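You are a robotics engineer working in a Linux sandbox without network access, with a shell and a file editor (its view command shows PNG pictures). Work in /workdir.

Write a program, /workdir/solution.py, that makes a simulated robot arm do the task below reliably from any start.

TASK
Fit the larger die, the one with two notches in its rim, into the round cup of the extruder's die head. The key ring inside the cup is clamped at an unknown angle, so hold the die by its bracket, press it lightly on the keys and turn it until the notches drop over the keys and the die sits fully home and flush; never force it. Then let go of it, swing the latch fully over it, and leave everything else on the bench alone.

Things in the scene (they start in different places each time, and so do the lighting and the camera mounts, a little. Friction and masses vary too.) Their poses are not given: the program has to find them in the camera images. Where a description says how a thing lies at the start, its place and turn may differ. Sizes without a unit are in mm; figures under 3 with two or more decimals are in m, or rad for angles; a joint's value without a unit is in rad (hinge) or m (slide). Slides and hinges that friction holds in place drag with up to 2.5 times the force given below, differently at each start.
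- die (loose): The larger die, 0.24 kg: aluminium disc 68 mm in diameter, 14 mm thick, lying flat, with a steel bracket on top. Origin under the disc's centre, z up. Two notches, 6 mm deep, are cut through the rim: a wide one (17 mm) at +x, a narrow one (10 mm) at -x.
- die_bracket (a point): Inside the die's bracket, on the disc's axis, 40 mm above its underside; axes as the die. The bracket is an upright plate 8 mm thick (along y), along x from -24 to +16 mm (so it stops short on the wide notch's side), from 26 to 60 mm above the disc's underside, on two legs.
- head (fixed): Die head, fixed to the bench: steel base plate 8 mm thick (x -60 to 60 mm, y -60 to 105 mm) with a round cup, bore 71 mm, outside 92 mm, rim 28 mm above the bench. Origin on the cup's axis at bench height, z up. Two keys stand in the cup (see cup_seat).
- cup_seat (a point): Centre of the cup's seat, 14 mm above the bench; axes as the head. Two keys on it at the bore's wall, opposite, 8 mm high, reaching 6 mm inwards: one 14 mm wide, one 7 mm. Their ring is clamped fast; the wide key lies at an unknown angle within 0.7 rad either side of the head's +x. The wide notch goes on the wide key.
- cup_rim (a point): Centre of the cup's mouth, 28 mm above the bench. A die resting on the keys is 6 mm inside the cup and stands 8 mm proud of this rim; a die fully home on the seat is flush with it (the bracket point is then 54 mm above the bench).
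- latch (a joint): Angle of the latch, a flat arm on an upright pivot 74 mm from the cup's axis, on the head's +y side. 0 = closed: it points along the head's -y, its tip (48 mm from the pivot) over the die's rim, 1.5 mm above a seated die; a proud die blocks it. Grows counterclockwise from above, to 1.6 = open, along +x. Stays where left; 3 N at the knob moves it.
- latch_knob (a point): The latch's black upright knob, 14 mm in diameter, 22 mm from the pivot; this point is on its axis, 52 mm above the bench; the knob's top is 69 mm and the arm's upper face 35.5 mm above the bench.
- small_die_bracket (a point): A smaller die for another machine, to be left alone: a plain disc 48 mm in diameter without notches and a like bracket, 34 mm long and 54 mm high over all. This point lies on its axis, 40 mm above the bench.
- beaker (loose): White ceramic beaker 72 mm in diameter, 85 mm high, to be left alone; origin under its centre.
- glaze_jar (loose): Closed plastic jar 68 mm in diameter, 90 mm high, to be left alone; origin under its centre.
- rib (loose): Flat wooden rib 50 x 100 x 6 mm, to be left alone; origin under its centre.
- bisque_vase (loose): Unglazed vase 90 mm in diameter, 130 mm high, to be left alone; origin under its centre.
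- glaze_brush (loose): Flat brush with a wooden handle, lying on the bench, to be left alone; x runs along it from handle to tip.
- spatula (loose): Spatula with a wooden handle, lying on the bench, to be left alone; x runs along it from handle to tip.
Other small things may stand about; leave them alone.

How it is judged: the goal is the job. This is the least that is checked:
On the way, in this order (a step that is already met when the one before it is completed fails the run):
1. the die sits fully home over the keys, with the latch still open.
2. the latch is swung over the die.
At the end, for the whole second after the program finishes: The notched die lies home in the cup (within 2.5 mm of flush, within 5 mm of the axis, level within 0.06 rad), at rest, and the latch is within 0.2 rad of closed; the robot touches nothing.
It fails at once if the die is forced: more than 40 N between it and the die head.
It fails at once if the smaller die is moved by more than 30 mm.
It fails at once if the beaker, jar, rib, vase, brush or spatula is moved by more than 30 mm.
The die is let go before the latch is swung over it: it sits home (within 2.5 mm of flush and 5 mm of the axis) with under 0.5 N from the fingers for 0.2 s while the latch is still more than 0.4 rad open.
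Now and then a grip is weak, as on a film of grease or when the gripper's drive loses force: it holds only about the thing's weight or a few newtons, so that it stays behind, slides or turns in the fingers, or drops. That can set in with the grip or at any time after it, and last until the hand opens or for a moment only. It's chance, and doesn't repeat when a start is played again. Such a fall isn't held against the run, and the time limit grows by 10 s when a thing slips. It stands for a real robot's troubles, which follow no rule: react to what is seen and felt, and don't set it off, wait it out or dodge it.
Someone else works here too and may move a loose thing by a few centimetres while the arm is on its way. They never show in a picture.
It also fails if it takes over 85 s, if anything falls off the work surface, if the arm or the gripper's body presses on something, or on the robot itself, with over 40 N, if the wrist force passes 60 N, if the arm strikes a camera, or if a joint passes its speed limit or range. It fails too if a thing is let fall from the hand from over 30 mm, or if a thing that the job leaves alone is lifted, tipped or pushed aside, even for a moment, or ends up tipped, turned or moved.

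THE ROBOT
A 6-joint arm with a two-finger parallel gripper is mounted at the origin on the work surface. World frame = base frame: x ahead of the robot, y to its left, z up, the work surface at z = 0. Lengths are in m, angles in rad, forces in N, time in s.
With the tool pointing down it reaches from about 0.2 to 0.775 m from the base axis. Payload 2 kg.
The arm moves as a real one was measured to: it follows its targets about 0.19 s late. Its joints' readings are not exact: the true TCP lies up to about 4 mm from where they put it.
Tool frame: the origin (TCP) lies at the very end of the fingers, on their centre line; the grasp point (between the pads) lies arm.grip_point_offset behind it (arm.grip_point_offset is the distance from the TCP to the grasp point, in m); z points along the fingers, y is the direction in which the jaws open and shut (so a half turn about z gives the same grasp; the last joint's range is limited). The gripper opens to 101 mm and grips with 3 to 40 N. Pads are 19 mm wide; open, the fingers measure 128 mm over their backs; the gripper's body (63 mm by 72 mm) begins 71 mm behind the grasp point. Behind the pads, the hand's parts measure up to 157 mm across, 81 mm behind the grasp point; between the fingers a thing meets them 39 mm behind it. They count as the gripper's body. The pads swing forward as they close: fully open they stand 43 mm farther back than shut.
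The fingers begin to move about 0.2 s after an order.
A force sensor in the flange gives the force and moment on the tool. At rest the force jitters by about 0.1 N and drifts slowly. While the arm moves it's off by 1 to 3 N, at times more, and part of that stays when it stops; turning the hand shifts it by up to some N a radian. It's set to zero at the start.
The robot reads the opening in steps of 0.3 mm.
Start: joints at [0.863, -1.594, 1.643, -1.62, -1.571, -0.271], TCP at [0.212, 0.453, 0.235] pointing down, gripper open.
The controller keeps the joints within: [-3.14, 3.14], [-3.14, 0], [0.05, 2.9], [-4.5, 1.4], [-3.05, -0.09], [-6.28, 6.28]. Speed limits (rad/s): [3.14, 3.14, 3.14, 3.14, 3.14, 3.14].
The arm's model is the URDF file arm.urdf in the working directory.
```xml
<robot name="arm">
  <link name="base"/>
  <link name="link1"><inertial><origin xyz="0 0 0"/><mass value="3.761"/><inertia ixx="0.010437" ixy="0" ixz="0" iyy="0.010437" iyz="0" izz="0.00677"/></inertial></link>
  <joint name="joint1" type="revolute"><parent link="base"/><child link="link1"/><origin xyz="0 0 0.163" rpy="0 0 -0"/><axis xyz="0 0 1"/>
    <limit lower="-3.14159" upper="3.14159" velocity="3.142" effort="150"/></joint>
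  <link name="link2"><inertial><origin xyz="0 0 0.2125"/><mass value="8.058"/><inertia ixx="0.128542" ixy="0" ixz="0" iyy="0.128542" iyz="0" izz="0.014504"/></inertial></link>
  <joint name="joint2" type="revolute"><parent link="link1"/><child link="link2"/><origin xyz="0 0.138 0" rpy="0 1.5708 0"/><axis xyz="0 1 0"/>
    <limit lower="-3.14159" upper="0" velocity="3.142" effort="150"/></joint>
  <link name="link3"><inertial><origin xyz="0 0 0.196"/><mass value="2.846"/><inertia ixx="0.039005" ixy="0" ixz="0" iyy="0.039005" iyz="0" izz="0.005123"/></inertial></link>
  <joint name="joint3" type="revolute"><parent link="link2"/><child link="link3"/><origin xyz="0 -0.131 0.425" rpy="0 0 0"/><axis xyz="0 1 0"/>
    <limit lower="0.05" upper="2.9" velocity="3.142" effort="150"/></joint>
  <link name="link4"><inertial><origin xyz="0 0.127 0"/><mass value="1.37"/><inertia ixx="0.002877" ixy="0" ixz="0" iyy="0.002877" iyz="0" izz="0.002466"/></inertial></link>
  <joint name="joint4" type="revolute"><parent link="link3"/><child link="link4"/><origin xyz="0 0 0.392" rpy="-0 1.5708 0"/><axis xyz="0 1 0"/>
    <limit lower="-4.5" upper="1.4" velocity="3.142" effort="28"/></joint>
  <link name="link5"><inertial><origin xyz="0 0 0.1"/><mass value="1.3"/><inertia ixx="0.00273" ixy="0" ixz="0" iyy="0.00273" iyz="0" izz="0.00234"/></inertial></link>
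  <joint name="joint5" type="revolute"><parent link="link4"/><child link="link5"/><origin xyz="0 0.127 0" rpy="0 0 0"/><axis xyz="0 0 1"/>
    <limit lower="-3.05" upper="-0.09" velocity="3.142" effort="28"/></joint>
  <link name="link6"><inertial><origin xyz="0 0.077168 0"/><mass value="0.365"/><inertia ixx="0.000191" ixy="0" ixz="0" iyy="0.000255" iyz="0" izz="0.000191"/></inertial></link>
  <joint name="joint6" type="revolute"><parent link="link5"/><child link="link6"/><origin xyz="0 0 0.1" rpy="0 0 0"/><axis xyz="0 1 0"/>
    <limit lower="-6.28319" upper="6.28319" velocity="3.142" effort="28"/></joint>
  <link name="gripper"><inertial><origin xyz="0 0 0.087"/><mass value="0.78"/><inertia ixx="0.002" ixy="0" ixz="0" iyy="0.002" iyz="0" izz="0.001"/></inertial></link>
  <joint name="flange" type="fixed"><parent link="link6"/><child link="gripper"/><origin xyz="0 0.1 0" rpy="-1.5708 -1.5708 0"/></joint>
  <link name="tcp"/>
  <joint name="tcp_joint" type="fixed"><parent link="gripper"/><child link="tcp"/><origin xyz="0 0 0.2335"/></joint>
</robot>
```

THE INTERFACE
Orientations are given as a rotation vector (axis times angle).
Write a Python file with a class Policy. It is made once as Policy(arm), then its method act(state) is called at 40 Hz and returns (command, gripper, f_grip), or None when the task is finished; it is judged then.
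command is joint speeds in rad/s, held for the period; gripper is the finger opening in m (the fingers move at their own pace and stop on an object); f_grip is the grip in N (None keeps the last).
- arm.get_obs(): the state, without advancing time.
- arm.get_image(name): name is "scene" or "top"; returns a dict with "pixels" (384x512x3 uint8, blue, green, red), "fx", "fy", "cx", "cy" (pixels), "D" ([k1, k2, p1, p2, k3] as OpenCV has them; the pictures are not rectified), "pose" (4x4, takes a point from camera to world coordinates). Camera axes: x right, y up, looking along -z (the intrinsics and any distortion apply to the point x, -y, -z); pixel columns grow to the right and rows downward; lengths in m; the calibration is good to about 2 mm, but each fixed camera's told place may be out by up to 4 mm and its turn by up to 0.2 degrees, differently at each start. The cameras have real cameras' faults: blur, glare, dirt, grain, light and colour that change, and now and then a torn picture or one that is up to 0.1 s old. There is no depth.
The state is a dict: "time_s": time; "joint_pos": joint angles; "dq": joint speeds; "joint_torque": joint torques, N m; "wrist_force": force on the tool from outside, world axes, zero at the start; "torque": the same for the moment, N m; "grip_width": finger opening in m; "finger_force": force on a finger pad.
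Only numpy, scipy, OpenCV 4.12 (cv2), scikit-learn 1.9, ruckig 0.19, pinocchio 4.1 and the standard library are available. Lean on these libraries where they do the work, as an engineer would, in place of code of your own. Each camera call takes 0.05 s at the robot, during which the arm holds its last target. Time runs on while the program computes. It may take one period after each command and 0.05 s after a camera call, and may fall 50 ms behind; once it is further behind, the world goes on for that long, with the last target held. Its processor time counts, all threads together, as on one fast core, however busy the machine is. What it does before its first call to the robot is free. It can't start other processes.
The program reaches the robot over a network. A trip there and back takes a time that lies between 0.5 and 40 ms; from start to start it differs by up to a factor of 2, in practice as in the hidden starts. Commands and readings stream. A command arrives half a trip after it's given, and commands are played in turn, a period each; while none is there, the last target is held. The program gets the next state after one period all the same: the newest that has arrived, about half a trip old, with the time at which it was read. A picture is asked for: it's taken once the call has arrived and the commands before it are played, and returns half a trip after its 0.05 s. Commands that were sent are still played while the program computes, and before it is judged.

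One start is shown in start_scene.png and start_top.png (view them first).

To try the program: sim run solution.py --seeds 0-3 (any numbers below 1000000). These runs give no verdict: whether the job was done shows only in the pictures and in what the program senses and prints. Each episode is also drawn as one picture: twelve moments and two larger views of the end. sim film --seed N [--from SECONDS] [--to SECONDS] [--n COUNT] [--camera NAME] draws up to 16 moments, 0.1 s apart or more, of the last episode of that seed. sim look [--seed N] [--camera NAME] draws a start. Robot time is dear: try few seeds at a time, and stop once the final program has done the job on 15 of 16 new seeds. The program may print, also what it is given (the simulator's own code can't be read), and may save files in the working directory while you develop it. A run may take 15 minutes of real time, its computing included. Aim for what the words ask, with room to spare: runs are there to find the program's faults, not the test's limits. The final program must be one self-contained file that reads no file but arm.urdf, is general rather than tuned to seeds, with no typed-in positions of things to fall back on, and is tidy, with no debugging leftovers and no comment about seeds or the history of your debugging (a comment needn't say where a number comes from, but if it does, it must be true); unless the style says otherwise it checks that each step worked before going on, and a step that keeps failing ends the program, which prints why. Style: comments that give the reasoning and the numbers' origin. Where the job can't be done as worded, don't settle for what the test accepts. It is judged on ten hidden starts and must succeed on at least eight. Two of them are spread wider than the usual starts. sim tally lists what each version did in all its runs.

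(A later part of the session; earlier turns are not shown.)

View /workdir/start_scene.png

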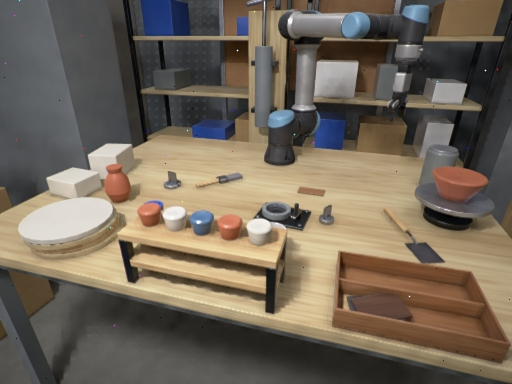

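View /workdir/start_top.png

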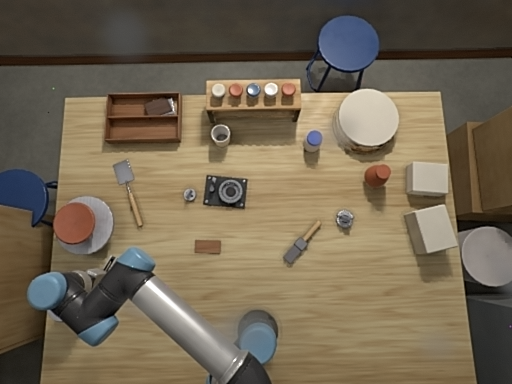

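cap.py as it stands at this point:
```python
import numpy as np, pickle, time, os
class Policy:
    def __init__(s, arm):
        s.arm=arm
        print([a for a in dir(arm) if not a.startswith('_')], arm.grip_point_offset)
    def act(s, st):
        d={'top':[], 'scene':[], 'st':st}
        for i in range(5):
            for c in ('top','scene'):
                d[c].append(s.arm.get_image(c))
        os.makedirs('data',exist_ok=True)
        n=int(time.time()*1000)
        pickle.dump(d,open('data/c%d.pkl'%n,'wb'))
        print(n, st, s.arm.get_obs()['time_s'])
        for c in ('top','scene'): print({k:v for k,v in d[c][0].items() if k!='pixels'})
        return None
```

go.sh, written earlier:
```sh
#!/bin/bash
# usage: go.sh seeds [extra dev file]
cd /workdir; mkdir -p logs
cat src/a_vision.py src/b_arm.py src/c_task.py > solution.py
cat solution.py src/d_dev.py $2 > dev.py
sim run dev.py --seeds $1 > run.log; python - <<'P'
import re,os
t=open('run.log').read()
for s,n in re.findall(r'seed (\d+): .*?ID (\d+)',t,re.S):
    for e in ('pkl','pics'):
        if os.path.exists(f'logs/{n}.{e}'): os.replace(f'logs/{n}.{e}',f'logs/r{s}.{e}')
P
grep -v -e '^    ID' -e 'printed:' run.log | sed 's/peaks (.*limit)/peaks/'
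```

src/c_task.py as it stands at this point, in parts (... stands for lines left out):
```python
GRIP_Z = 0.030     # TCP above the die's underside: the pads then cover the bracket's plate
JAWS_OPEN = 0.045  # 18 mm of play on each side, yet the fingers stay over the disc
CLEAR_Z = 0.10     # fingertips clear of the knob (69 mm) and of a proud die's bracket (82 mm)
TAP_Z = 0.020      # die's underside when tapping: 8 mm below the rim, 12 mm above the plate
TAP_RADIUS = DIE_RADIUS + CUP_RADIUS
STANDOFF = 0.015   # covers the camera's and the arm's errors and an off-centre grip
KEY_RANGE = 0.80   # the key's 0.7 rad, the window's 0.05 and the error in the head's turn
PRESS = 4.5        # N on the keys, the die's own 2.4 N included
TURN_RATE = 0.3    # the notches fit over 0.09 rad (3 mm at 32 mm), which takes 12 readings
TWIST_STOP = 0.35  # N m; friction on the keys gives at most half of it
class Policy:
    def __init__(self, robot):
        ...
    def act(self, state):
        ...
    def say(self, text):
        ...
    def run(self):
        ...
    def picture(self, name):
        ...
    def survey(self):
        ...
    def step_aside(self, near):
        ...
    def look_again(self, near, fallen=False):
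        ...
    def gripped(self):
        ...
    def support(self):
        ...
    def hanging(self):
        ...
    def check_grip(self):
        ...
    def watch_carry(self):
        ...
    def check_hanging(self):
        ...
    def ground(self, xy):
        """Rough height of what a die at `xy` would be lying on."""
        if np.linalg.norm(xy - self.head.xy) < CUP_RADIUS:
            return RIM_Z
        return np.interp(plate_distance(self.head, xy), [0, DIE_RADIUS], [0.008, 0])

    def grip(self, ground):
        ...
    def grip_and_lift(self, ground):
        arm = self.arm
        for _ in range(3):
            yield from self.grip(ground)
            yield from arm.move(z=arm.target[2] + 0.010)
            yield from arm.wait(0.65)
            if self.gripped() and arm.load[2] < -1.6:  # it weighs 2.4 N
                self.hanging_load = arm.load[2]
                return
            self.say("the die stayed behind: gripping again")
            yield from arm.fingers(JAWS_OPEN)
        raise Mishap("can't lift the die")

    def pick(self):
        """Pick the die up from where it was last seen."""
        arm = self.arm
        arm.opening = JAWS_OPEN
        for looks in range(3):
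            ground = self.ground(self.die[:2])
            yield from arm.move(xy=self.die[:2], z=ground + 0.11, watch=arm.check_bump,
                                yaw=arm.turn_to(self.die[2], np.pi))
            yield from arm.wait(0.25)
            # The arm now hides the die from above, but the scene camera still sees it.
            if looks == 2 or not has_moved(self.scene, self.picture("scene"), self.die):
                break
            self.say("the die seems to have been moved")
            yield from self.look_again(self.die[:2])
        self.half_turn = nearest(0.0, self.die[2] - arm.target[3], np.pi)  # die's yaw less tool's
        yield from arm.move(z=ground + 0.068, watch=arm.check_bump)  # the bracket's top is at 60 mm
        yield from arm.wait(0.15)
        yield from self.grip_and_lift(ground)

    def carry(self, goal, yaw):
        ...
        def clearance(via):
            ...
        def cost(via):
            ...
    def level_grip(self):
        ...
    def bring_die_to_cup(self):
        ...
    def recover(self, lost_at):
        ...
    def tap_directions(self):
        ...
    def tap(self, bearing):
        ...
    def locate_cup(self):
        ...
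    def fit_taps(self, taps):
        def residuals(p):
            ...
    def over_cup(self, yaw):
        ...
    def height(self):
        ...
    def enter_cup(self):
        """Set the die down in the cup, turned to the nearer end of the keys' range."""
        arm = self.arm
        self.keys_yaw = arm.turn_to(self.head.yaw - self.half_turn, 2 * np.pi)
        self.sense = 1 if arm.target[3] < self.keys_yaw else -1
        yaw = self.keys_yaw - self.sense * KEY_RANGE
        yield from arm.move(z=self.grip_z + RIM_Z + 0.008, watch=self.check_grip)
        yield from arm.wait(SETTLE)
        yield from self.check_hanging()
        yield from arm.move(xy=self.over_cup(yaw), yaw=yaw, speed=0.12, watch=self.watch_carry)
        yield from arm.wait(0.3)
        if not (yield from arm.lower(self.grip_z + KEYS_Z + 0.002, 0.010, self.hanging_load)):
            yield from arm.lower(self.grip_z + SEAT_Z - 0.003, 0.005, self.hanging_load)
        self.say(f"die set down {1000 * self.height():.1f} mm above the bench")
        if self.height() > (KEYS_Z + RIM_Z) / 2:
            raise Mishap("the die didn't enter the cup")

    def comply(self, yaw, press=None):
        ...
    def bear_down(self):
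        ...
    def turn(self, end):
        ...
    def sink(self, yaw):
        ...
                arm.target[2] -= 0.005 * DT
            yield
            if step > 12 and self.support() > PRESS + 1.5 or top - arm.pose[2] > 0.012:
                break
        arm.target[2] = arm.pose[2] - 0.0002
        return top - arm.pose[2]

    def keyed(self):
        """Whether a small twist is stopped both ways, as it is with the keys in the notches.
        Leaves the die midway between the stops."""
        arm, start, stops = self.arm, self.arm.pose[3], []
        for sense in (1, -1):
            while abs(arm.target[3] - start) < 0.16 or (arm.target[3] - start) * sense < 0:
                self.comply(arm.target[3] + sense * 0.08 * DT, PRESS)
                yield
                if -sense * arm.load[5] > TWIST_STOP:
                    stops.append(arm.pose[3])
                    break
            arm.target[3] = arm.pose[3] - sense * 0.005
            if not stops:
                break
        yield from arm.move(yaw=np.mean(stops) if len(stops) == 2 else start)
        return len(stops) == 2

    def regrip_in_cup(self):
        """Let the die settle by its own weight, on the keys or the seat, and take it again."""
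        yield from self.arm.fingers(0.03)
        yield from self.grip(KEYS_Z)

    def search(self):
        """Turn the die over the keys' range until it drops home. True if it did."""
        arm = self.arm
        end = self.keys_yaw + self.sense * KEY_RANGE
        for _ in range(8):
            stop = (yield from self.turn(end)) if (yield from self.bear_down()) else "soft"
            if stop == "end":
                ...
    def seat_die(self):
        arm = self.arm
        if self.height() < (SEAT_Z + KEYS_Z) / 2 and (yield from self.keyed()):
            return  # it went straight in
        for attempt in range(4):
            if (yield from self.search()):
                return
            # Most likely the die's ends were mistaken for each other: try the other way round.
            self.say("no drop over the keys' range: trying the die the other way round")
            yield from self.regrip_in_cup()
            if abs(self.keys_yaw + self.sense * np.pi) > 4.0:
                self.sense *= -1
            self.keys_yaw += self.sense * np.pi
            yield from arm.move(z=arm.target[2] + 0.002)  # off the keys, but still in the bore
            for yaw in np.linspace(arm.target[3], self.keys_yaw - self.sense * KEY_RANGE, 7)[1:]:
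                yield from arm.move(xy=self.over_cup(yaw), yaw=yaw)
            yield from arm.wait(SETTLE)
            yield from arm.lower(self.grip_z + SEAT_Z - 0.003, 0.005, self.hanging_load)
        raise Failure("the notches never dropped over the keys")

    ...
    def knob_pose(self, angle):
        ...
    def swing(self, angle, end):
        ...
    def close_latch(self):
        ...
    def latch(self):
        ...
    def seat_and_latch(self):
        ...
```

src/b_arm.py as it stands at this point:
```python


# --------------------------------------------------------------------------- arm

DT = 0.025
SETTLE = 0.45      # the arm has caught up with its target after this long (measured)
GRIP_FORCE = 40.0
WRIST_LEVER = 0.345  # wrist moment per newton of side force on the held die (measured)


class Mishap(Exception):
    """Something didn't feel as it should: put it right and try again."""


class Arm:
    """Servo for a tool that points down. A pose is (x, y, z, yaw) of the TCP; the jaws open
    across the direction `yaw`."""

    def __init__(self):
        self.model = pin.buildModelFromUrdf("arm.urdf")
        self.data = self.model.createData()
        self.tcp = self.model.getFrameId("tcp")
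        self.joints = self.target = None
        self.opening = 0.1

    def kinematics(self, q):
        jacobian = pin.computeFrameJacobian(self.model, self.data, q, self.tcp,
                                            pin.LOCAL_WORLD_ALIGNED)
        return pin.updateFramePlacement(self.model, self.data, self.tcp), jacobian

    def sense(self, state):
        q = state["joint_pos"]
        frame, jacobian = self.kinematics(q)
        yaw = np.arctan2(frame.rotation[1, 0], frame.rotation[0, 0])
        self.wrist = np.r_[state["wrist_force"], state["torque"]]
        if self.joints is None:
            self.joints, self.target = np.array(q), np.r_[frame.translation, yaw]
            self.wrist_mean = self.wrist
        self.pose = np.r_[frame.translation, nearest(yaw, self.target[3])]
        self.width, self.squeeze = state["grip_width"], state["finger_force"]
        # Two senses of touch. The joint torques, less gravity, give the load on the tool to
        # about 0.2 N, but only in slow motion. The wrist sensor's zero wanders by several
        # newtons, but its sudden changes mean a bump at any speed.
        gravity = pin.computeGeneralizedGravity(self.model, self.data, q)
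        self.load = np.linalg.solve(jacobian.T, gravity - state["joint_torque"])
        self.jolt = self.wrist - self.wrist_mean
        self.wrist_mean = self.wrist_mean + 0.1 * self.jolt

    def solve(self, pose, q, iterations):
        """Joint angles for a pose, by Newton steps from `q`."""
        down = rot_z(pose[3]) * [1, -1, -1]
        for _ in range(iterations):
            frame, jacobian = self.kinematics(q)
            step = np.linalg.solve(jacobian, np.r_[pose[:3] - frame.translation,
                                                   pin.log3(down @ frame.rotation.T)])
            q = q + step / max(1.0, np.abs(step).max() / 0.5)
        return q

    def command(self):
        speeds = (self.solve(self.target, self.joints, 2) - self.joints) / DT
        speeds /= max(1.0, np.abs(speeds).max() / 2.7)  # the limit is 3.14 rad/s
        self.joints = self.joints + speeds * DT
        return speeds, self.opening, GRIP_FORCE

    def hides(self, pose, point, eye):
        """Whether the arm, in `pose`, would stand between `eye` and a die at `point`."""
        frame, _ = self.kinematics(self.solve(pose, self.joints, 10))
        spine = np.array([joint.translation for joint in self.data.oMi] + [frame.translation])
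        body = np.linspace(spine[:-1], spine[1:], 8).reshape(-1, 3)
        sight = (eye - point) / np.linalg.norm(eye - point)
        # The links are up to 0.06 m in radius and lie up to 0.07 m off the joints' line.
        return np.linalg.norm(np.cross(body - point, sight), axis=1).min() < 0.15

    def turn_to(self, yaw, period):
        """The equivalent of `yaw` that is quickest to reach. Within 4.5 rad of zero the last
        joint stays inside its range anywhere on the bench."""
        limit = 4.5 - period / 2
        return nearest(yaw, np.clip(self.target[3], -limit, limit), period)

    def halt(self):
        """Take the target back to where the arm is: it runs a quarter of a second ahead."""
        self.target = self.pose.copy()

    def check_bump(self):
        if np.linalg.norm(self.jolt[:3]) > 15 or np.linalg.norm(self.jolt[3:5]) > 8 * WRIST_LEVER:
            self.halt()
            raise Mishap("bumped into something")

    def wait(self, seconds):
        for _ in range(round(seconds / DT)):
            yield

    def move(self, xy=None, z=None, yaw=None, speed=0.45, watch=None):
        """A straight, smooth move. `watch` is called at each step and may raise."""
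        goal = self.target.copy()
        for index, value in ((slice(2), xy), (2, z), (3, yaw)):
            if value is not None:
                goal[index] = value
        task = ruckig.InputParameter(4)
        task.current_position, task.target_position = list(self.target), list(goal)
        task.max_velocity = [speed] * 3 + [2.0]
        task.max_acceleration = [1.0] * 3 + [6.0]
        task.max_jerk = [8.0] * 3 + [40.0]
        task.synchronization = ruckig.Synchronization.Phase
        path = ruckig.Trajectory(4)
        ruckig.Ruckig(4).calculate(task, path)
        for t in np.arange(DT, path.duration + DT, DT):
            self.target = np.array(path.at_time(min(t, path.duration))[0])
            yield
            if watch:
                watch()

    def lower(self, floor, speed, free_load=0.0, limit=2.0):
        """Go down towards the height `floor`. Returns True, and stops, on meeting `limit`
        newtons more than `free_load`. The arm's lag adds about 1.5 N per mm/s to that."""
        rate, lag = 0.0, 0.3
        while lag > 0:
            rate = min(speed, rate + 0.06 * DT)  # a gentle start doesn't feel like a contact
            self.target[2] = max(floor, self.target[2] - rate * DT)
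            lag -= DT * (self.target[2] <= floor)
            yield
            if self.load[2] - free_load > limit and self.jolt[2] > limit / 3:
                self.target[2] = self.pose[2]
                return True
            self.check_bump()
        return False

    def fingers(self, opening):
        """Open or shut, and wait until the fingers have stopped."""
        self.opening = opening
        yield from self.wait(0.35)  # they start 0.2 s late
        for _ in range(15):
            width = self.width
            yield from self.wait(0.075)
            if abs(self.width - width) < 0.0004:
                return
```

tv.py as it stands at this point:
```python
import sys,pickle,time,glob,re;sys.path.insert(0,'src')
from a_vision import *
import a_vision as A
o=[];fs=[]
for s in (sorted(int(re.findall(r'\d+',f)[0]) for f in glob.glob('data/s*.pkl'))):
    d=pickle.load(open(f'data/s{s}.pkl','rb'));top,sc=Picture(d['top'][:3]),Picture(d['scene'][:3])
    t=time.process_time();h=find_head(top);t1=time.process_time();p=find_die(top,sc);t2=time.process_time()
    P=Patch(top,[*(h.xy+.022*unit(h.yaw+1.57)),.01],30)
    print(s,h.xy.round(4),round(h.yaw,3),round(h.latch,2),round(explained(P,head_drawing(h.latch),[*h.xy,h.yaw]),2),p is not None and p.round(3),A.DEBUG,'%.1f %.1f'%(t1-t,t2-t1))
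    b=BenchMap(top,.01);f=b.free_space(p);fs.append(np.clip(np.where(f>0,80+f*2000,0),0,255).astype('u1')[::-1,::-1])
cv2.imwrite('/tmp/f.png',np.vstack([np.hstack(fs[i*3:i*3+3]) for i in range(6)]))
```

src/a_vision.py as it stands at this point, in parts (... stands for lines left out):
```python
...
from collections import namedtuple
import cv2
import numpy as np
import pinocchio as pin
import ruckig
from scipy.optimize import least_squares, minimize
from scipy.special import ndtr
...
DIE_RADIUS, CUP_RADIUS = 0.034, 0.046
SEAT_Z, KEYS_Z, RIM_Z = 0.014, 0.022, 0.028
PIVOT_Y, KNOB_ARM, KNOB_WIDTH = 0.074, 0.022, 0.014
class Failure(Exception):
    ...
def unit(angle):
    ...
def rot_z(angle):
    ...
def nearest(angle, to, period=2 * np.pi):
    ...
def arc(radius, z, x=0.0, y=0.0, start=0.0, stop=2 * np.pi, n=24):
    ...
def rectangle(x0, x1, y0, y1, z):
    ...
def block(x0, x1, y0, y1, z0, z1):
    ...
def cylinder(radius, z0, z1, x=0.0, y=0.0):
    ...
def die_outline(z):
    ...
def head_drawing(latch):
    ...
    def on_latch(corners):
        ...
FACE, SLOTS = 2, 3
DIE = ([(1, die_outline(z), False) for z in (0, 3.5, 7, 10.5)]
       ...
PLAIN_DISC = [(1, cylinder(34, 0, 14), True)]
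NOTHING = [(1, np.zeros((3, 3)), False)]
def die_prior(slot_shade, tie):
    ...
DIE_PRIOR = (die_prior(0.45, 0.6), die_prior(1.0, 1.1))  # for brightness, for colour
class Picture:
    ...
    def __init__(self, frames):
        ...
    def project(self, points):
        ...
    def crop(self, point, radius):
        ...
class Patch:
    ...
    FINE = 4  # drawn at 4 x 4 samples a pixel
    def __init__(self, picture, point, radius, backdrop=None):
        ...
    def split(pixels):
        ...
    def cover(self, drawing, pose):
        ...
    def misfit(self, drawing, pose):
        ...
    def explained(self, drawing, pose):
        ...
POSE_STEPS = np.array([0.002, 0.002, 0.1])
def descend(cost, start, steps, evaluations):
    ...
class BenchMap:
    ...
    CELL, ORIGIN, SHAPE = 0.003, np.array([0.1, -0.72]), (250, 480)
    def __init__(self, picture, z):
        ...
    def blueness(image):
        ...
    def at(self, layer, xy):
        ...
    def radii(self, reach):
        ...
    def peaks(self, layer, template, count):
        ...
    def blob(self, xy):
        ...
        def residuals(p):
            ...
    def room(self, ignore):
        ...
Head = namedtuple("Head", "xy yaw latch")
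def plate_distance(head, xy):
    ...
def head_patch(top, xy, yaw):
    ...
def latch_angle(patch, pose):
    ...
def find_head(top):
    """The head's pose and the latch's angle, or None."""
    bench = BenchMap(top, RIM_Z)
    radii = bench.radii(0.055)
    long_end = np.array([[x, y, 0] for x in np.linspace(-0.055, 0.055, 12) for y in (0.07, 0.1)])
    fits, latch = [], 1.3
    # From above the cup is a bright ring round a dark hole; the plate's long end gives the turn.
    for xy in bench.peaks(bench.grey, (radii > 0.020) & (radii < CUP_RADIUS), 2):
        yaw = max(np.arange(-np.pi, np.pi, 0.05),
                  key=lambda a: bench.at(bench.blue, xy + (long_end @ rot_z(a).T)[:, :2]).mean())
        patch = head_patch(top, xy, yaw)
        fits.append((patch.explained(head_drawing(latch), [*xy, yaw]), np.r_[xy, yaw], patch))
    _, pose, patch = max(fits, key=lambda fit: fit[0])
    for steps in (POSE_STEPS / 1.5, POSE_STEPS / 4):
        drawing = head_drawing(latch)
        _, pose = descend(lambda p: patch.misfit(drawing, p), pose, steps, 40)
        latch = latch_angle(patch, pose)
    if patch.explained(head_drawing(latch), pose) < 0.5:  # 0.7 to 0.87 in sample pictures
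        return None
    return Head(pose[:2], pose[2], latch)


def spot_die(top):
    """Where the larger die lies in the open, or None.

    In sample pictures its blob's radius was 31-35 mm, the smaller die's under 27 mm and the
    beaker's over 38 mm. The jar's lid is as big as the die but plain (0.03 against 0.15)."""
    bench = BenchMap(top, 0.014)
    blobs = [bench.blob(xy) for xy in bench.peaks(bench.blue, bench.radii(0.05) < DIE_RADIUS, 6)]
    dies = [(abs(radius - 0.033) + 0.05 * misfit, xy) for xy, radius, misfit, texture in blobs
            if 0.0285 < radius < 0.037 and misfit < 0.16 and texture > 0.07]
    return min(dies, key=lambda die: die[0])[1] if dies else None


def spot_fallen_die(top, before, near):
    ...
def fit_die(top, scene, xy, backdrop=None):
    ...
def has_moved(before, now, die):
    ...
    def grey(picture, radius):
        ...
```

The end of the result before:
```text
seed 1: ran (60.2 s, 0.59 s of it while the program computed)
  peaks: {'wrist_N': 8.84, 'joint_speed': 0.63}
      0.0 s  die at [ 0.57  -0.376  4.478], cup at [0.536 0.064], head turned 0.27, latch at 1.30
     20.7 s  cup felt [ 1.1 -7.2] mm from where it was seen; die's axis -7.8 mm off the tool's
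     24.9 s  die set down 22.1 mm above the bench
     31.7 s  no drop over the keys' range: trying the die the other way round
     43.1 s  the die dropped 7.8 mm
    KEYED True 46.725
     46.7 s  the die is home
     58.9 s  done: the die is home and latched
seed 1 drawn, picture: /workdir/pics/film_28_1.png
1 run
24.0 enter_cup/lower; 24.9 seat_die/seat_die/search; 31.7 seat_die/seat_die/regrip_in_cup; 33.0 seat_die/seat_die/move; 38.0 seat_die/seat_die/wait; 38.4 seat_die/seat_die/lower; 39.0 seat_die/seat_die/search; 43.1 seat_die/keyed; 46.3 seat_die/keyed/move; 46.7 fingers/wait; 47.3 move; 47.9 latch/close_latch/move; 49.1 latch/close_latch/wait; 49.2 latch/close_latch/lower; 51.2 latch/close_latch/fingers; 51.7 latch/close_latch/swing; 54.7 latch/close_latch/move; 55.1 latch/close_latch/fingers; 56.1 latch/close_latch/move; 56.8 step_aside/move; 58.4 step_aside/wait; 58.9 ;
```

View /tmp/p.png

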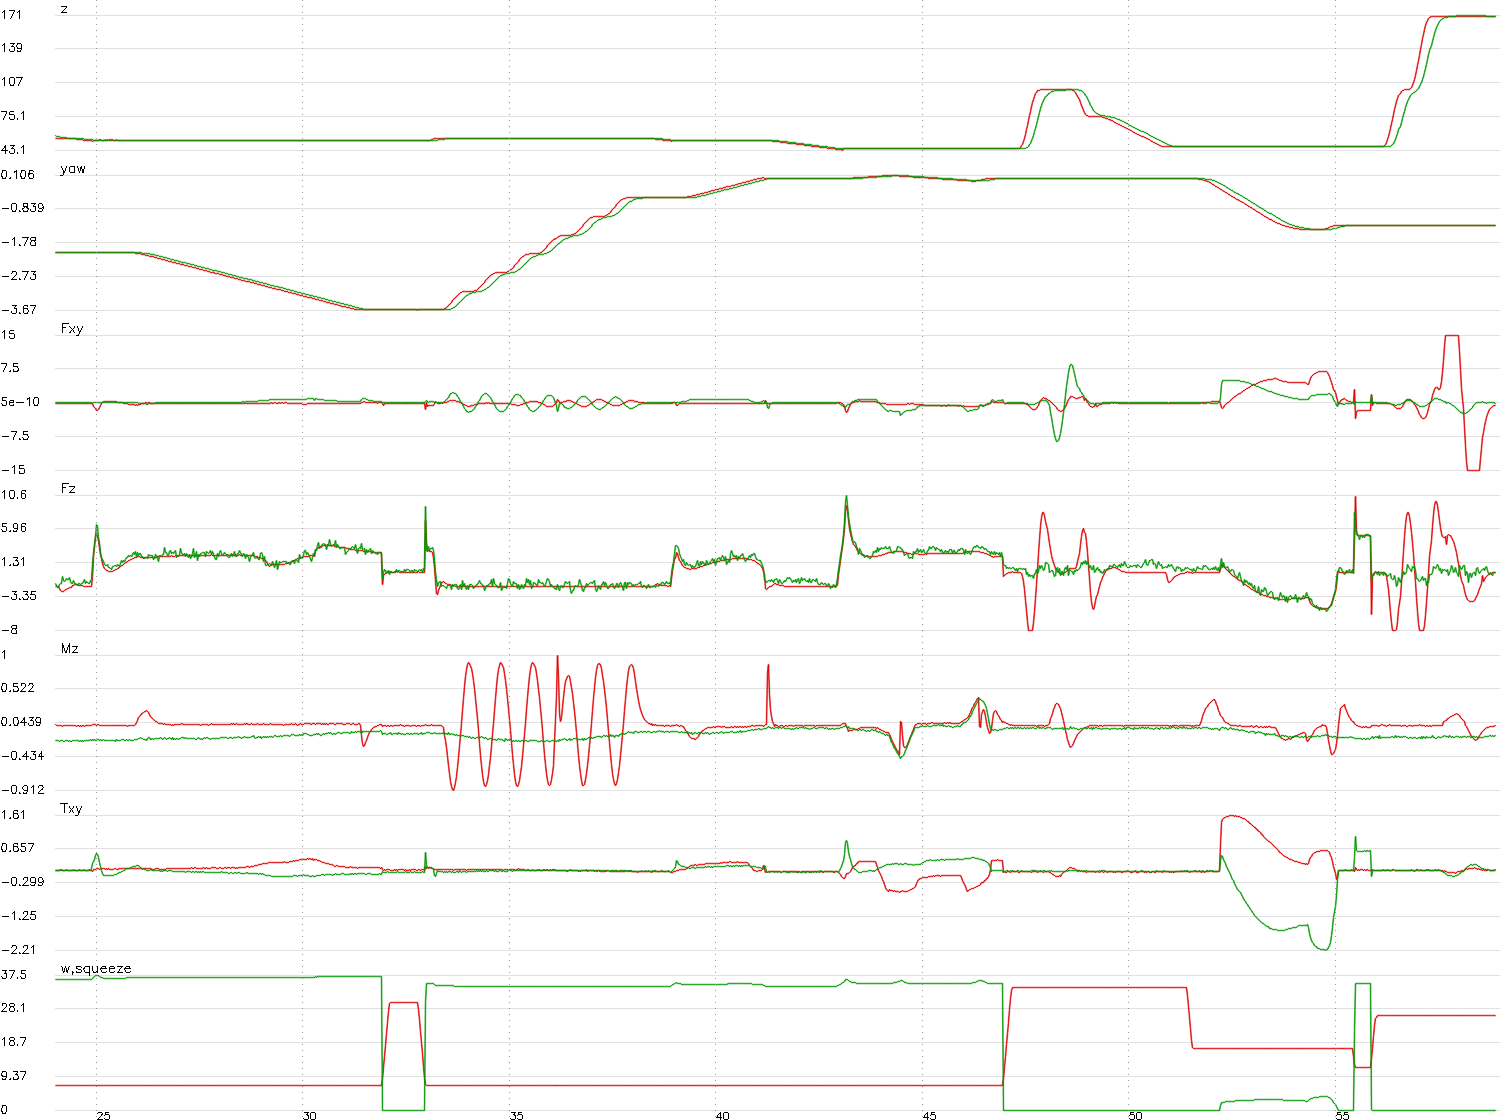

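```bash
cd /workdir; python - <<'E'
t=open('src/c_task.py').read()
a=t.index("    def keyed");b=t.index("    def regrip_in_cup")
t=t[:a]+'''    def keyed(self):
        """Whether a small twist is stopped both ways, as it is with the keys in the notches.
        Leaves the die midway between the stops."""
        arm, start, zero, stops = self.arm, self.arm.pose[3], self.arm.wrist[5], []
        for sense in (1, -1):
            # The play is 0.09 rad, the pads give 0.03 and the arm lags by 0.04.
            while (arm.target[3] - start) * sense < 0.22:
                self.comply(arm.target[3] + sense * 0.15 * DT, PRESS)
                yield
                if sense * (zero - arm.wrist[5]) > TWIST_STOP:
                    stops.append(arm.pose[3])
                    arm.target[3] = arm.pose[3]
                    break
            if not stops:
                break
        yield from self.spin(np.mean(stops) if len(stops) == 2 else start - 0.06 * self.sense)
        return len(stops) == 2

    def spin(self, yaw):
        """Turn the die briskly about its own axis."""
        yield from self.arm.move(yaw=yaw, watch=self.arm.check_bump, place=self.over_cup)
        yield from self.arm.wait(SETTLE)

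'''+t[b:]
t=t.replace('''            for yaw in np.linspace(arm.target[3], self.keys_yaw - self.sense * KEY_RANGE, 7)[1:]:
                yield from arm.move(xy=self.over_cup(yaw), yaw=yaw)
            yield from arm.wait(SETTLE)
''','''            yield from self.spin(self.keys_yaw - self.sense * KEY_RANGE)
''')
open('src/c_task.py','w').write(t)
t=open('src/b_arm.py').read()
t=t.replace('''speed=0.45, watch=None):
        """A straight, smooth move. `watch` is called at each step and may raise."""''','''speed=0.45, watch=None, place=None):
        """A straight, smooth move. `watch` is called at each step and may raise; `place`,
        if given, sets the tool's xy from its yaw."""''').replace('''path.duration))[0])
''','''path.duration))[0])
            if place:
                self.target[:2] = place(self.target[3])
''')
open('src/b_arm.py','w').write(t)
E
cat > f2.py <<'E'
# (cup x,y -> fault) keyed by rough head position so that one file can serve several seeds
PLAN=eval(open('plan.txt').read())
def _pick(s):
    return min(PLAN,key=lambda p:np.hypot(*(s.head.xy-p[0])))[1:]
_act=Policy.act
def act(s,st):
    st=dict(st)
    if getattr(s,'hide',0)>st['time_s']: st['grip_width']=.007; st['finger_force']=35.
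    return _act(s,st)
Policy.act=act
def FAULT(s,r,st):
    kind,where,delay=_pick(s); t=st['time_s']
    if s.f0 is None and where in s.stack(): s.f0=t+delay; s.on=True; print('INJECT',kind,where,round(s.f0,1))
    if s.f0 is None or t<s.f0 or not s.on: return r
    if r[1]>.02: s.on=False; return r
    if kind=='weak': s.hide=t+.1 if st['grip_width']>.004 else 0; return r[0],r[1],3.
    if t<s.f0+kind: s.hide=t+.35; return r[0],.011,r[2]
    return r
E
cat > plan.txt <<'E'
[((.563,.036),'weak','carry',0.),((.432,-.09),.3,'tap',.5),((.554,.047),.3,'carry',1.0),((.58,.011),1.0,'turn',.5)]
E
./go.sh 5-8 f2.py
```

```text
seed 5: ran (66.99 s, 0.63 s of it while the program computed)
  peaks: {'wrist_N': 22.82, 'joint_speed': 0.81}
      0.0 s  die at [ 0.44  -0.398  2.61 ], cup at [0.564 0.036], head turned -0.13, latch at 1.30
    INJECT weak carry 8.7
     21.4 s  cup felt [-1.9  0.9] mm from where it was seen; die's axis -0.5 mm off the tool's
     24.5 s  die set down 27.1 mm above the bench
     24.5 s  the die didn't enter the cup
     46.3 s  cup felt [-1.   0.3] mm from where it was seen; die's axis -0.5 mm off the tool's
     50.4 s  die set down 22.0 mm above the bench
     53.4 s  the die dropped 7.8 mm
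     53.4 s  the die is home
     65.7 s  done: the die is home and latched
seed 6: ran (69.91 s, 1.02 s of it while the program computed)
  peaks: {'wrist_N': 12.72, 'joint_speed': 0.65}
      0.0 s  die at [0.551 0.425 1.862], cup at [ 0.432 -0.09 ], head turned -0.07, latch at 1.35
    INJECT 0.3 tap 12.8
     17.5 s  bumped into something
     43.4 s  cup felt [-0.3  3.5] mm from where it was seen; die's axis 7.9 mm off the tool's
     48.0 s  die set down 22.1 mm above the bench
     55.9 s  the die dropped 7.8 mm
     55.9 s  the die is home
     68.5 s  done: the die is home and latched
seed 7: ran (54.39 s, 0.79 s of it while the program computed)
  peaks: {'wrist_N': 13.09, 'joint_speed': 0.63}
      0.0 s  die at [0.524 0.358 3.702], cup at [0.555 0.047], head turned -0.16, latch at 1.45
    INJECT 0.3 carry 8.6
      9.2 s  the die has left the fingers
     13.0 s  die now at [0.51  0.228 3.346]
     32.3 s  cup felt [-0.2  1.7] mm from where it was seen; die's axis 0.0 mm off the tool's
     36.5 s  die set down 22.1 mm above the bench
     40.6 s  the die dropped 7.8 mm
     40.6 s  the die is home
     53.1 s  done: the die is home and latched
seed 8: ran (61.89 s, 0.75 s of it while the program computed)
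  peaks: {'wrist_N': 9.83, 'joint_speed': 0.63}; upsets: ['die was moved 16 mm at 1.8 s']
      0.0 s  die at [0.397 0.269 0.06 ], cup at [0.58  0.011], head turned 0.17, latch at 1.25
      2.3 s  the die seems to have been moved
      5.1 s  die now at [0.406 0.282 3.249]
     24.5 s  cup felt [-2.7  2.5] mm from where it was seen; die's axis -2.8 mm off the tool's
     28.7 s  die set down 21.9 mm above the bench
    INJECT 1.0 turn 30.1
     31.4 s  the die dropped 3.4 mm
     31.4 s  turning stopped (light): gripping again
     40.9 s  no drop over the keys' range: trying the die the other way round
     48.1 s  the die dropped 7.6 mm
     48.1 s  the die is home
     60.6 s  done: the die is home and latched
seed 5 drawn, picture: /workdir/pics/film_32_5.png
seed 6 drawn, picture: /workdir/pics/film_32_6.png
seed 7 drawn, picture: /workdir/pics/film_32_7.png
seed 8 drawn, picture: /workdir/pics/film_32_8.png
4 run
```

```bash
cd /workdir; python - <<'E'
t=open('src/c_task.py').read()
a=t.index("    def keyed");b=t.index("    def spin")
t=t[:a]+'''    def keyed(self):
        """Whether a small twist is stopped both ways, as it is with the keys in the notches.
        If so the die is left pressed down midway between the stops. The twist goes backwards
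        first, so that a search that then goes on skips nothing."""
        arm, start, zero, stops = self.arm, self.arm.pose[3], self.arm.wrist[5], []
        for sense in (-self.sense, self.sense):
            while sense * (zero - arm.wrist[5]) < TWIST_STOP:
                # The play is 0.09 rad, the pads give 0.03 and the arm lags by 0.04.
                if sense * (arm.target[3] - start) > 0.22:
                    yield from arm.wait(SETTLE)
                    return False
                self.comply(arm.target[3] + sense * 0.15 * DT, PRESS)
                yield
            stops.append(arm.pose[3])
            arm.target[3] = arm.pose[3]
        yield from self.spin(np.mean(stops))
        yield from self.sink(arm.target[3])
        return True

'''+t[b:]
t=t.replace('''        if self.height() < (SEAT_Z + KEYS_Z) / 2 and (yield from self.keyed()):
            return  # it went straight in
        for attempt in range(4):''','''        if abs(self.height() - KEYS_Z) > 0.0012:  # it went straight in, or it hangs askew
            yield from self.regrip_in_cup()
            if (yield from self.keyed()):
                return
        for _ in range(4):''')
t=t.replace('''speed=0.12, watch=self.watch_carry)
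        yield from arm.wait(0.3)
''','''speed=0.12, watch=self.watch_carry)
        yield from arm.wait(0.3)
        yield from self.check_hanging()
''')
t=t.replace('''< CUP_RADIUS:
            return RIM_Z''','''< CUP_RADIUS:
            return KEYS_Z''')
t=t.replace("arm.load[2] < -1.6:  # it weighs 2.4 N","arm.load[2] < -1.4:  # it weighs about 2.4 N")
a=t.index("        for looks in range(3)");b=t.index("        self.half_turn =")
t=t[:a]+'''        doubts = 2
        while True:
            ground, seen = self.ground(self.die[:2]), self.die[:2]
            yield from arm.move(xy=seen, z=ground + 0.11, watch=arm.check_bump,
                                yaw=arm.turn_to(self.die[2], np.pi))
            yield from arm.move(z=ground + 0.088, watch=arm.check_bump)
            yield from arm.wait(0.2)
            # The arm now hides the die from above, but the scene camera still sees it.
            if not doubts or not has_moved(self.scene, self.picture("scene"), self.die):
                break
            self.say("the die seems to have been moved")
            yield from self.look_again(seen)
            # If it is where it was, the scene camera was fooled by the hand's shadow.
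            doubts = doubts - 1 if np.linalg.norm(self.die[:2] - seen) > 0.005 else 0
'''+t[b:]
open('src/c_task.py','w').write(t)
t=open('src/b_arm.py').read()
t=t.replace('''        if np.linalg.norm(self.jolt[:3]) > 15 or np.linalg.norm(self.jolt[3:5]) > 8 * WRIST_LEVER:''','''        force, side = np.linalg.norm(self.jolt[:3]), np.linalg.norm(self.jolt[3:5]) / WRIST_LEVER
        if force > 15 or side > 8 or abs(self.jolt[5]) > 0.5:''')
open('src/b_arm.py','w').write(t)
E
sed -i 's/range(5)/range(3)/' cap.py; sim run cap.py --seeds 20-59 > cap.log; python - <<'E'
import re,os
t=open('cap.log').read()
for s,n in re.findall(r'seed (\d+):.*?ID (\d+)',t,re.S): os.rename(f'data/c{n}.pkl',f'data/s{s}.pkl')
E
cat > tv.py <<'E'
import sys,pickle,time,glob,re;sys.path.insert(0,'src')
from a_vision import *
o=[]
for s in range(20,60):
    d=pickle.load(open(f'data/s{s}.pkl','rb'));top,sc=Picture(d['top'][:3]),Picture(d['scene'][:3])
    h=find_head(top);xy=spot_die(top)
    if h is None or xy is None: print(s,'FAIL',h,xy);cv2.imwrite(f'/tmp/fail{s}.png',top.pixels);continue
    p=fit_die(top,sc,xy);b=BenchMap(top,.014).blob(xy)
    print(s,h.xy.round(3),round(h.yaw,2),round(h.latch,2),round(head_patch(top,h.xy,h.yaw).explained(head_drawing(h.latch),[*h.xy,h.yaw]),2),p.round(3),np.round(b[1:],3),'gap',round(plate_distance(h,p[:2])-.034,3))
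    r=[]
    for pic,c,rad,z in ((top,p,15,.02),(sc,p,15,.03),(top,np.r_[h.xy+[0,.02]],30,.02)):
        im,o0=pic.crop([*c[:2],z],rad);f=150/(2*rad+1);im=cv2.resize(im,(150,150),interpolation=cv2.INTER_CUBIC).clip(0,255).astype('u1')
        if rad==15: P=np.array([[-24,0,60],[16,0,60],[16,0,14],[34,0,14]])/1e3@rotz(p[2]).T+[*p[:2],0] if 0 else np.array([[-24,0,60],[16,0,60],[16,0,14],[34,0,14]])/1e3@rot_z(p[2]).T+[*p[:2],0]
        else: P=np.array([[0,0,.028],[0,.074,.0355],[.048*np.sin(h.latch),.074-.048*np.cos(h.latch),.0355]])@rot_z(h.yaw).T+[*h.xy,0]
        cv2.polylines(im,[((pic.project(P)-o0+.5)*f).astype('i4')],0,(0,0,255),1);r.append(im)
    cv2.putText(r[0],str(s),(2,14),0,.5,(0,0,255));o.append(np.hstack(r[::2]))
while len(o)%5:o.append(o[0]*0)
cv2.imwrite('/tmp/f.png',np.vstack([np.hstack(o[i:i+5]) for i in range(0,len(o),5)]))
E
OMP_NUM_THREADS=1 python tv.py
```

View /tmp/f.png

```text
20 [0.418 0.102] 0.01 1.1 0.86 [ 0.469 -0.126  1.191] [0.032 0.071 0.14 ] gap 0.135
21 [0.541 0.09 ] -0.25 1.5 0.85 [0.588 0.39  0.899] [0.033 0.06  0.263] gap 0.163
22 [0.631 0.058] 0.08 1.55 0.66 [ 0.486 -0.25   7.681] [0.033 0.06  0.219] gap 0.226
23 [ 0.62  -0.019] -0.23 1.45 0.8 [0.501 0.384 1.502] [0.033 0.064 0.29 ] gap 0.265
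24 [0.613 0.064] 0.02 1.35 0.75 [0.607 0.319 4.918] [0.034 0.063 0.42 ] gap 0.116
25 [ 0.452 -0.145] -0.07 1.15 0.82 [0.56  0.326 1.739] [0.034 0.063 0.325] gap 0.338
26 [0.477 0.027] 0.13 1.3 0.77 [ 0.418 -0.275  4.553] [0.034 0.061 0.261] gap 0.201
27 [0.626 0.049] -0.09 1.4 0.62 [ 0.441 -0.312  5.763] [0.033 0.082 0.175] gap 0.295
28 [0.652 0.135] -0.27 1.25 0.66 [ 0.592 -0.264  7.981] [0.034 0.065 0.33 ] gap 0.307
29 [0.504 0.03 ] -0.14 1.2 0.85 [0.482 0.437 2.04 ] [0.032 0.097 0.415] gap 0.261
30 [ 0.603 -0.041] 0.06 1.45 0.77 [0.435 0.249 2.931] [0.034 0.059 0.228] gap 0.181
31 [0.478 0.052] -0.02 1.1 0.85 [0.512 0.25  2.298] [0.033 0.063 0.155] gap 0.059
32 [0.448 0.04 ] -0.1 1.5 0.79 [0.58  0.239 2.409] [0.035 0.08  0.303] gap 0.084
33 [0.562 0.045] -0.15 1.25 0.83 [ 0.468 -0.202  0.367] [0.033 0.05  0.145] gap 0.164
34 [0.59  0.002] 0.1 1.4 0.84 [ 0.516 -0.276  4.931] [0.033 0.079 0.32 ] gap 0.18
35 [0.43  0.023] 0.28 1.1 0.84 [ 0.438 -0.262  1.065] [0.033 0.058 0.193] gap 0.182
36 [0.491 0.033] -0.05 1.3 0.84 [0.598 0.321 3.699] [0.035 0.056 0.254] gap 0.157
37 [0.568 0.085] 0.13 1.3 0.81 [ 0.536 -0.281  2.442] [0.034 0.05  0.194] gap 0.265
38 [ 0.504 -0.107] 0.08 1.1 0.77 [ 0.554 -0.226  4.686] [0.033 0.064 0.339] gap 0.029
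39 [ 0.637 -0.098] -0.11 1.45 0.7 [0.558 0.231 1.597] [0.035 0.066 0.253] gap 0.187
40 [ 0.503 -0.074] -0.25 1.4 0.84 [0.392 0.244 5.612] [0.033 0.061 0.303] gap 0.182
41 [0.586 0.127] 0.19 1.25 0.82 [ 0.598 -0.244  5.925] [0.035 0.052 0.228] gap 0.272
42 [ 0.535 -0.065] 0.12 1.5 0.85 [ 0.5   -0.218  1.914] [0.033 0.053 0.307] gap 0.053
43 [ 0.447 -0.054] 0.21 1.2 0.83 [0.584 0.251 0.347] [0.033 0.056 0.188] gap 0.18
44 [0.52  0.017] 0.29 1.45 0.87 [ 0.41  -0.218  2.804] [0.033 0.068 0.213] gap 0.14
45 [0.429 0.109] 0.19 1.4 0.84 [ 0.518 -0.27   4.811] [0.034 0.059 0.217] gap 0.295
46 [ 0.683 -0.058] 0.08 1.15 0.73 [0.551 0.23  0.081] [0.033 0.062 0.177] gap 0.165
47 [ 0.447 -0.074] -0.24 1.25 0.84 [0.431 0.381 4.257] [0.034 0.058 0.276] gap 0.306
48 [ 0.646 -0.11 ] 0.12 1.45 0.88 [0.385 0.244 3.068] [0.033 0.067 0.276] gap 0.285
49 [0.439 0.098] 0.07 1.1 0.81 [0.568 0.43  5.259] [0.035 0.075 0.405] gap 0.201
50 [0.55  0.002] 0.28 1.4 0.84 [ 0.467 -0.217  5.149] [0.034 0.062 0.264] gap 0.117
51 [ 0.469 -0.039] -0.16 1.2 0.78 [ 0.553 -0.202  3.919] [0.032 0.084 0.176] gap 0.066
52 [0.579 0.117] -0.29 1.45 0.84 [ 0.495 -0.327  0.029] [0.033 0.069 0.352] gap 0.356
53 [0.562 0.088] 0.27 1.35 0.84 [ 0.446 -0.213  0.645] [0.034 0.059 0.335] gap 0.204
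54 [ 0.436 -0.091] 0.05 1.3 0.81 [0.477 0.393 2.374] [0.033 0.063 0.124] gap 0.343
55 [0.638 0.121] -0.17 1.4 0.78 [0.411 0.328 3.108] [0.033 0.055 0.185] gap 0.174
56 [ 0.548 -0.032] 0.13 1.2 0.79 [ 0.456 -0.262  5.875] [0.034 0.055 0.154] gap 0.134
57 [ 0.595 -0.088] -0.09 1.15 0.74 [ 0.426 -0.252  3.037] [0.033 0.059 0.198] gap 0.117
58 [0.597 0.102] -0.17 1.15 0.87 [0.514 0.39  0.686] [0.033 0.064 0.161] gap 0.144
59 [ 0.528 -0.062] -0.08 1.2 0.83 [0.538 0.388 2.377] [0.034 0.066 0.221] gap 0.311
```

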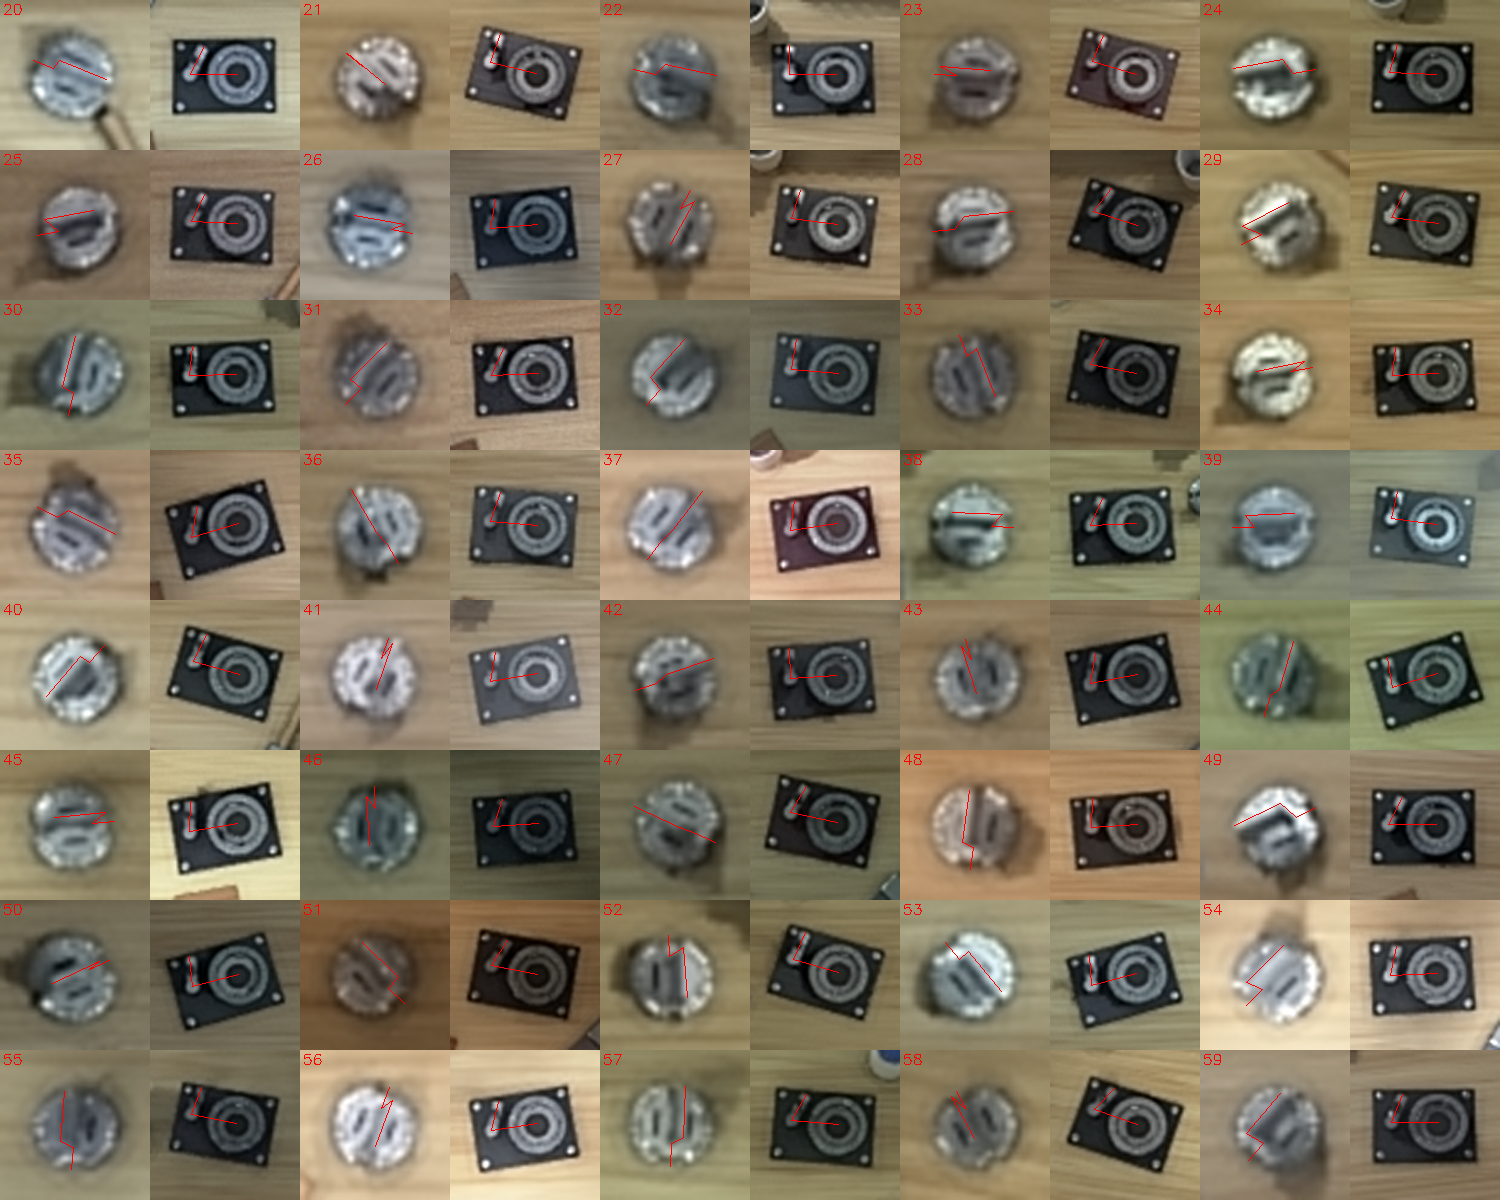

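```bash
cd /workdir; sed -i 's/< 0.5:  # 0.7 to 0.87 in sample pictures/< 0.4:  # over 0.6 in sample pictures/; s/(0.03 against 0.15)/(0.03 against 0.12 or more)/' src/a_vision.py
cat > t8.py <<'E'
import sys,pickle;sys.path.insert(0,'src')
from a_vision import *
from multiprocessing import Pool
def one(s):
    rng=np.random.default_rng(s);out=[]
    d=pickle.load(open(f'data/s{s}.pkl','rb'));top=Picture(d['top'][:3]);h=find_head(top);xy=spot_die(top);im0=top.pixels.copy()
    b=BenchMap(top,.005);room=b.room(np.linalg.norm(b.xy-xy,axis=2)<.055)
    u0=top.project([*xy,.014]);m=np.zeros(im0.shape[:2],'f4');cv2.circle(m,tuple(np.round(u0).astype(int).tolist()),11,1,-1)
    clean=cv2.inpaint(im0,cv2.dilate(m,np.ones((7,7))).astype('u1'),3,cv2.INPAINT_TELEA);m=cv2.GaussianBlur(m,(0,0),.7)
    for gap in (.002,.008,.016):
        ok=(abs(room-.034-gap)<.002)&(b.xy[...,0]>.33)&(b.xy[...,0]<.65)&(abs(b.xy[...,1])<.45)
        c=b.xy[ok][rng.integers(ok.sum())];sh=np.round(top.project([*c,.014])-u0).astype(int)
        M=np.roll(m,sh[::-1],(0,1))[...,None];top.pixels=(clean*(1-M)+np.roll(im0,sh[::-1],(0,1))*M).astype('u1')
        r=spot_die(top);out.append(-1 if r is None else int(np.linalg.norm(r-c)<.008))
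        if out[-1]!=1: print(s,gap,c.round(2),r,round(plate_distance(h,c),3),np.round(BenchMap(top,.014).blob(c)[1:],3))
    return out
r=np.array(Pool(4).map(one,range(60)));print((r==1).sum(0),(r==0).sum(0))
E
OMP_NUM_THREADS=1 python t8.py
```

```text
11 0.008 [0.36 0.07] None 0.101 [0.028 0.2   0.152]
2 0.008 [0.4  0.44] None 0.449 [0.029 0.165 0.171]
41 0.008 [ 0.64 -0.37] None 0.438 [0.037 0.089 0.226]
41 0.016 [0.61 0.43] None 0.19 [0.038 0.094 0.226]
59 0.002 [ 0.6  -0.44] None 0.312 [0.037 0.111 0.217]
32 0.002 [ 0.61 -0.33] None 0.322 [0.038 0.1   0.303]
32 0.016 [ 0.58 -0.34] None 0.329 [0.037 0.066 0.306]
[58 57 58] [0 0 0]
```

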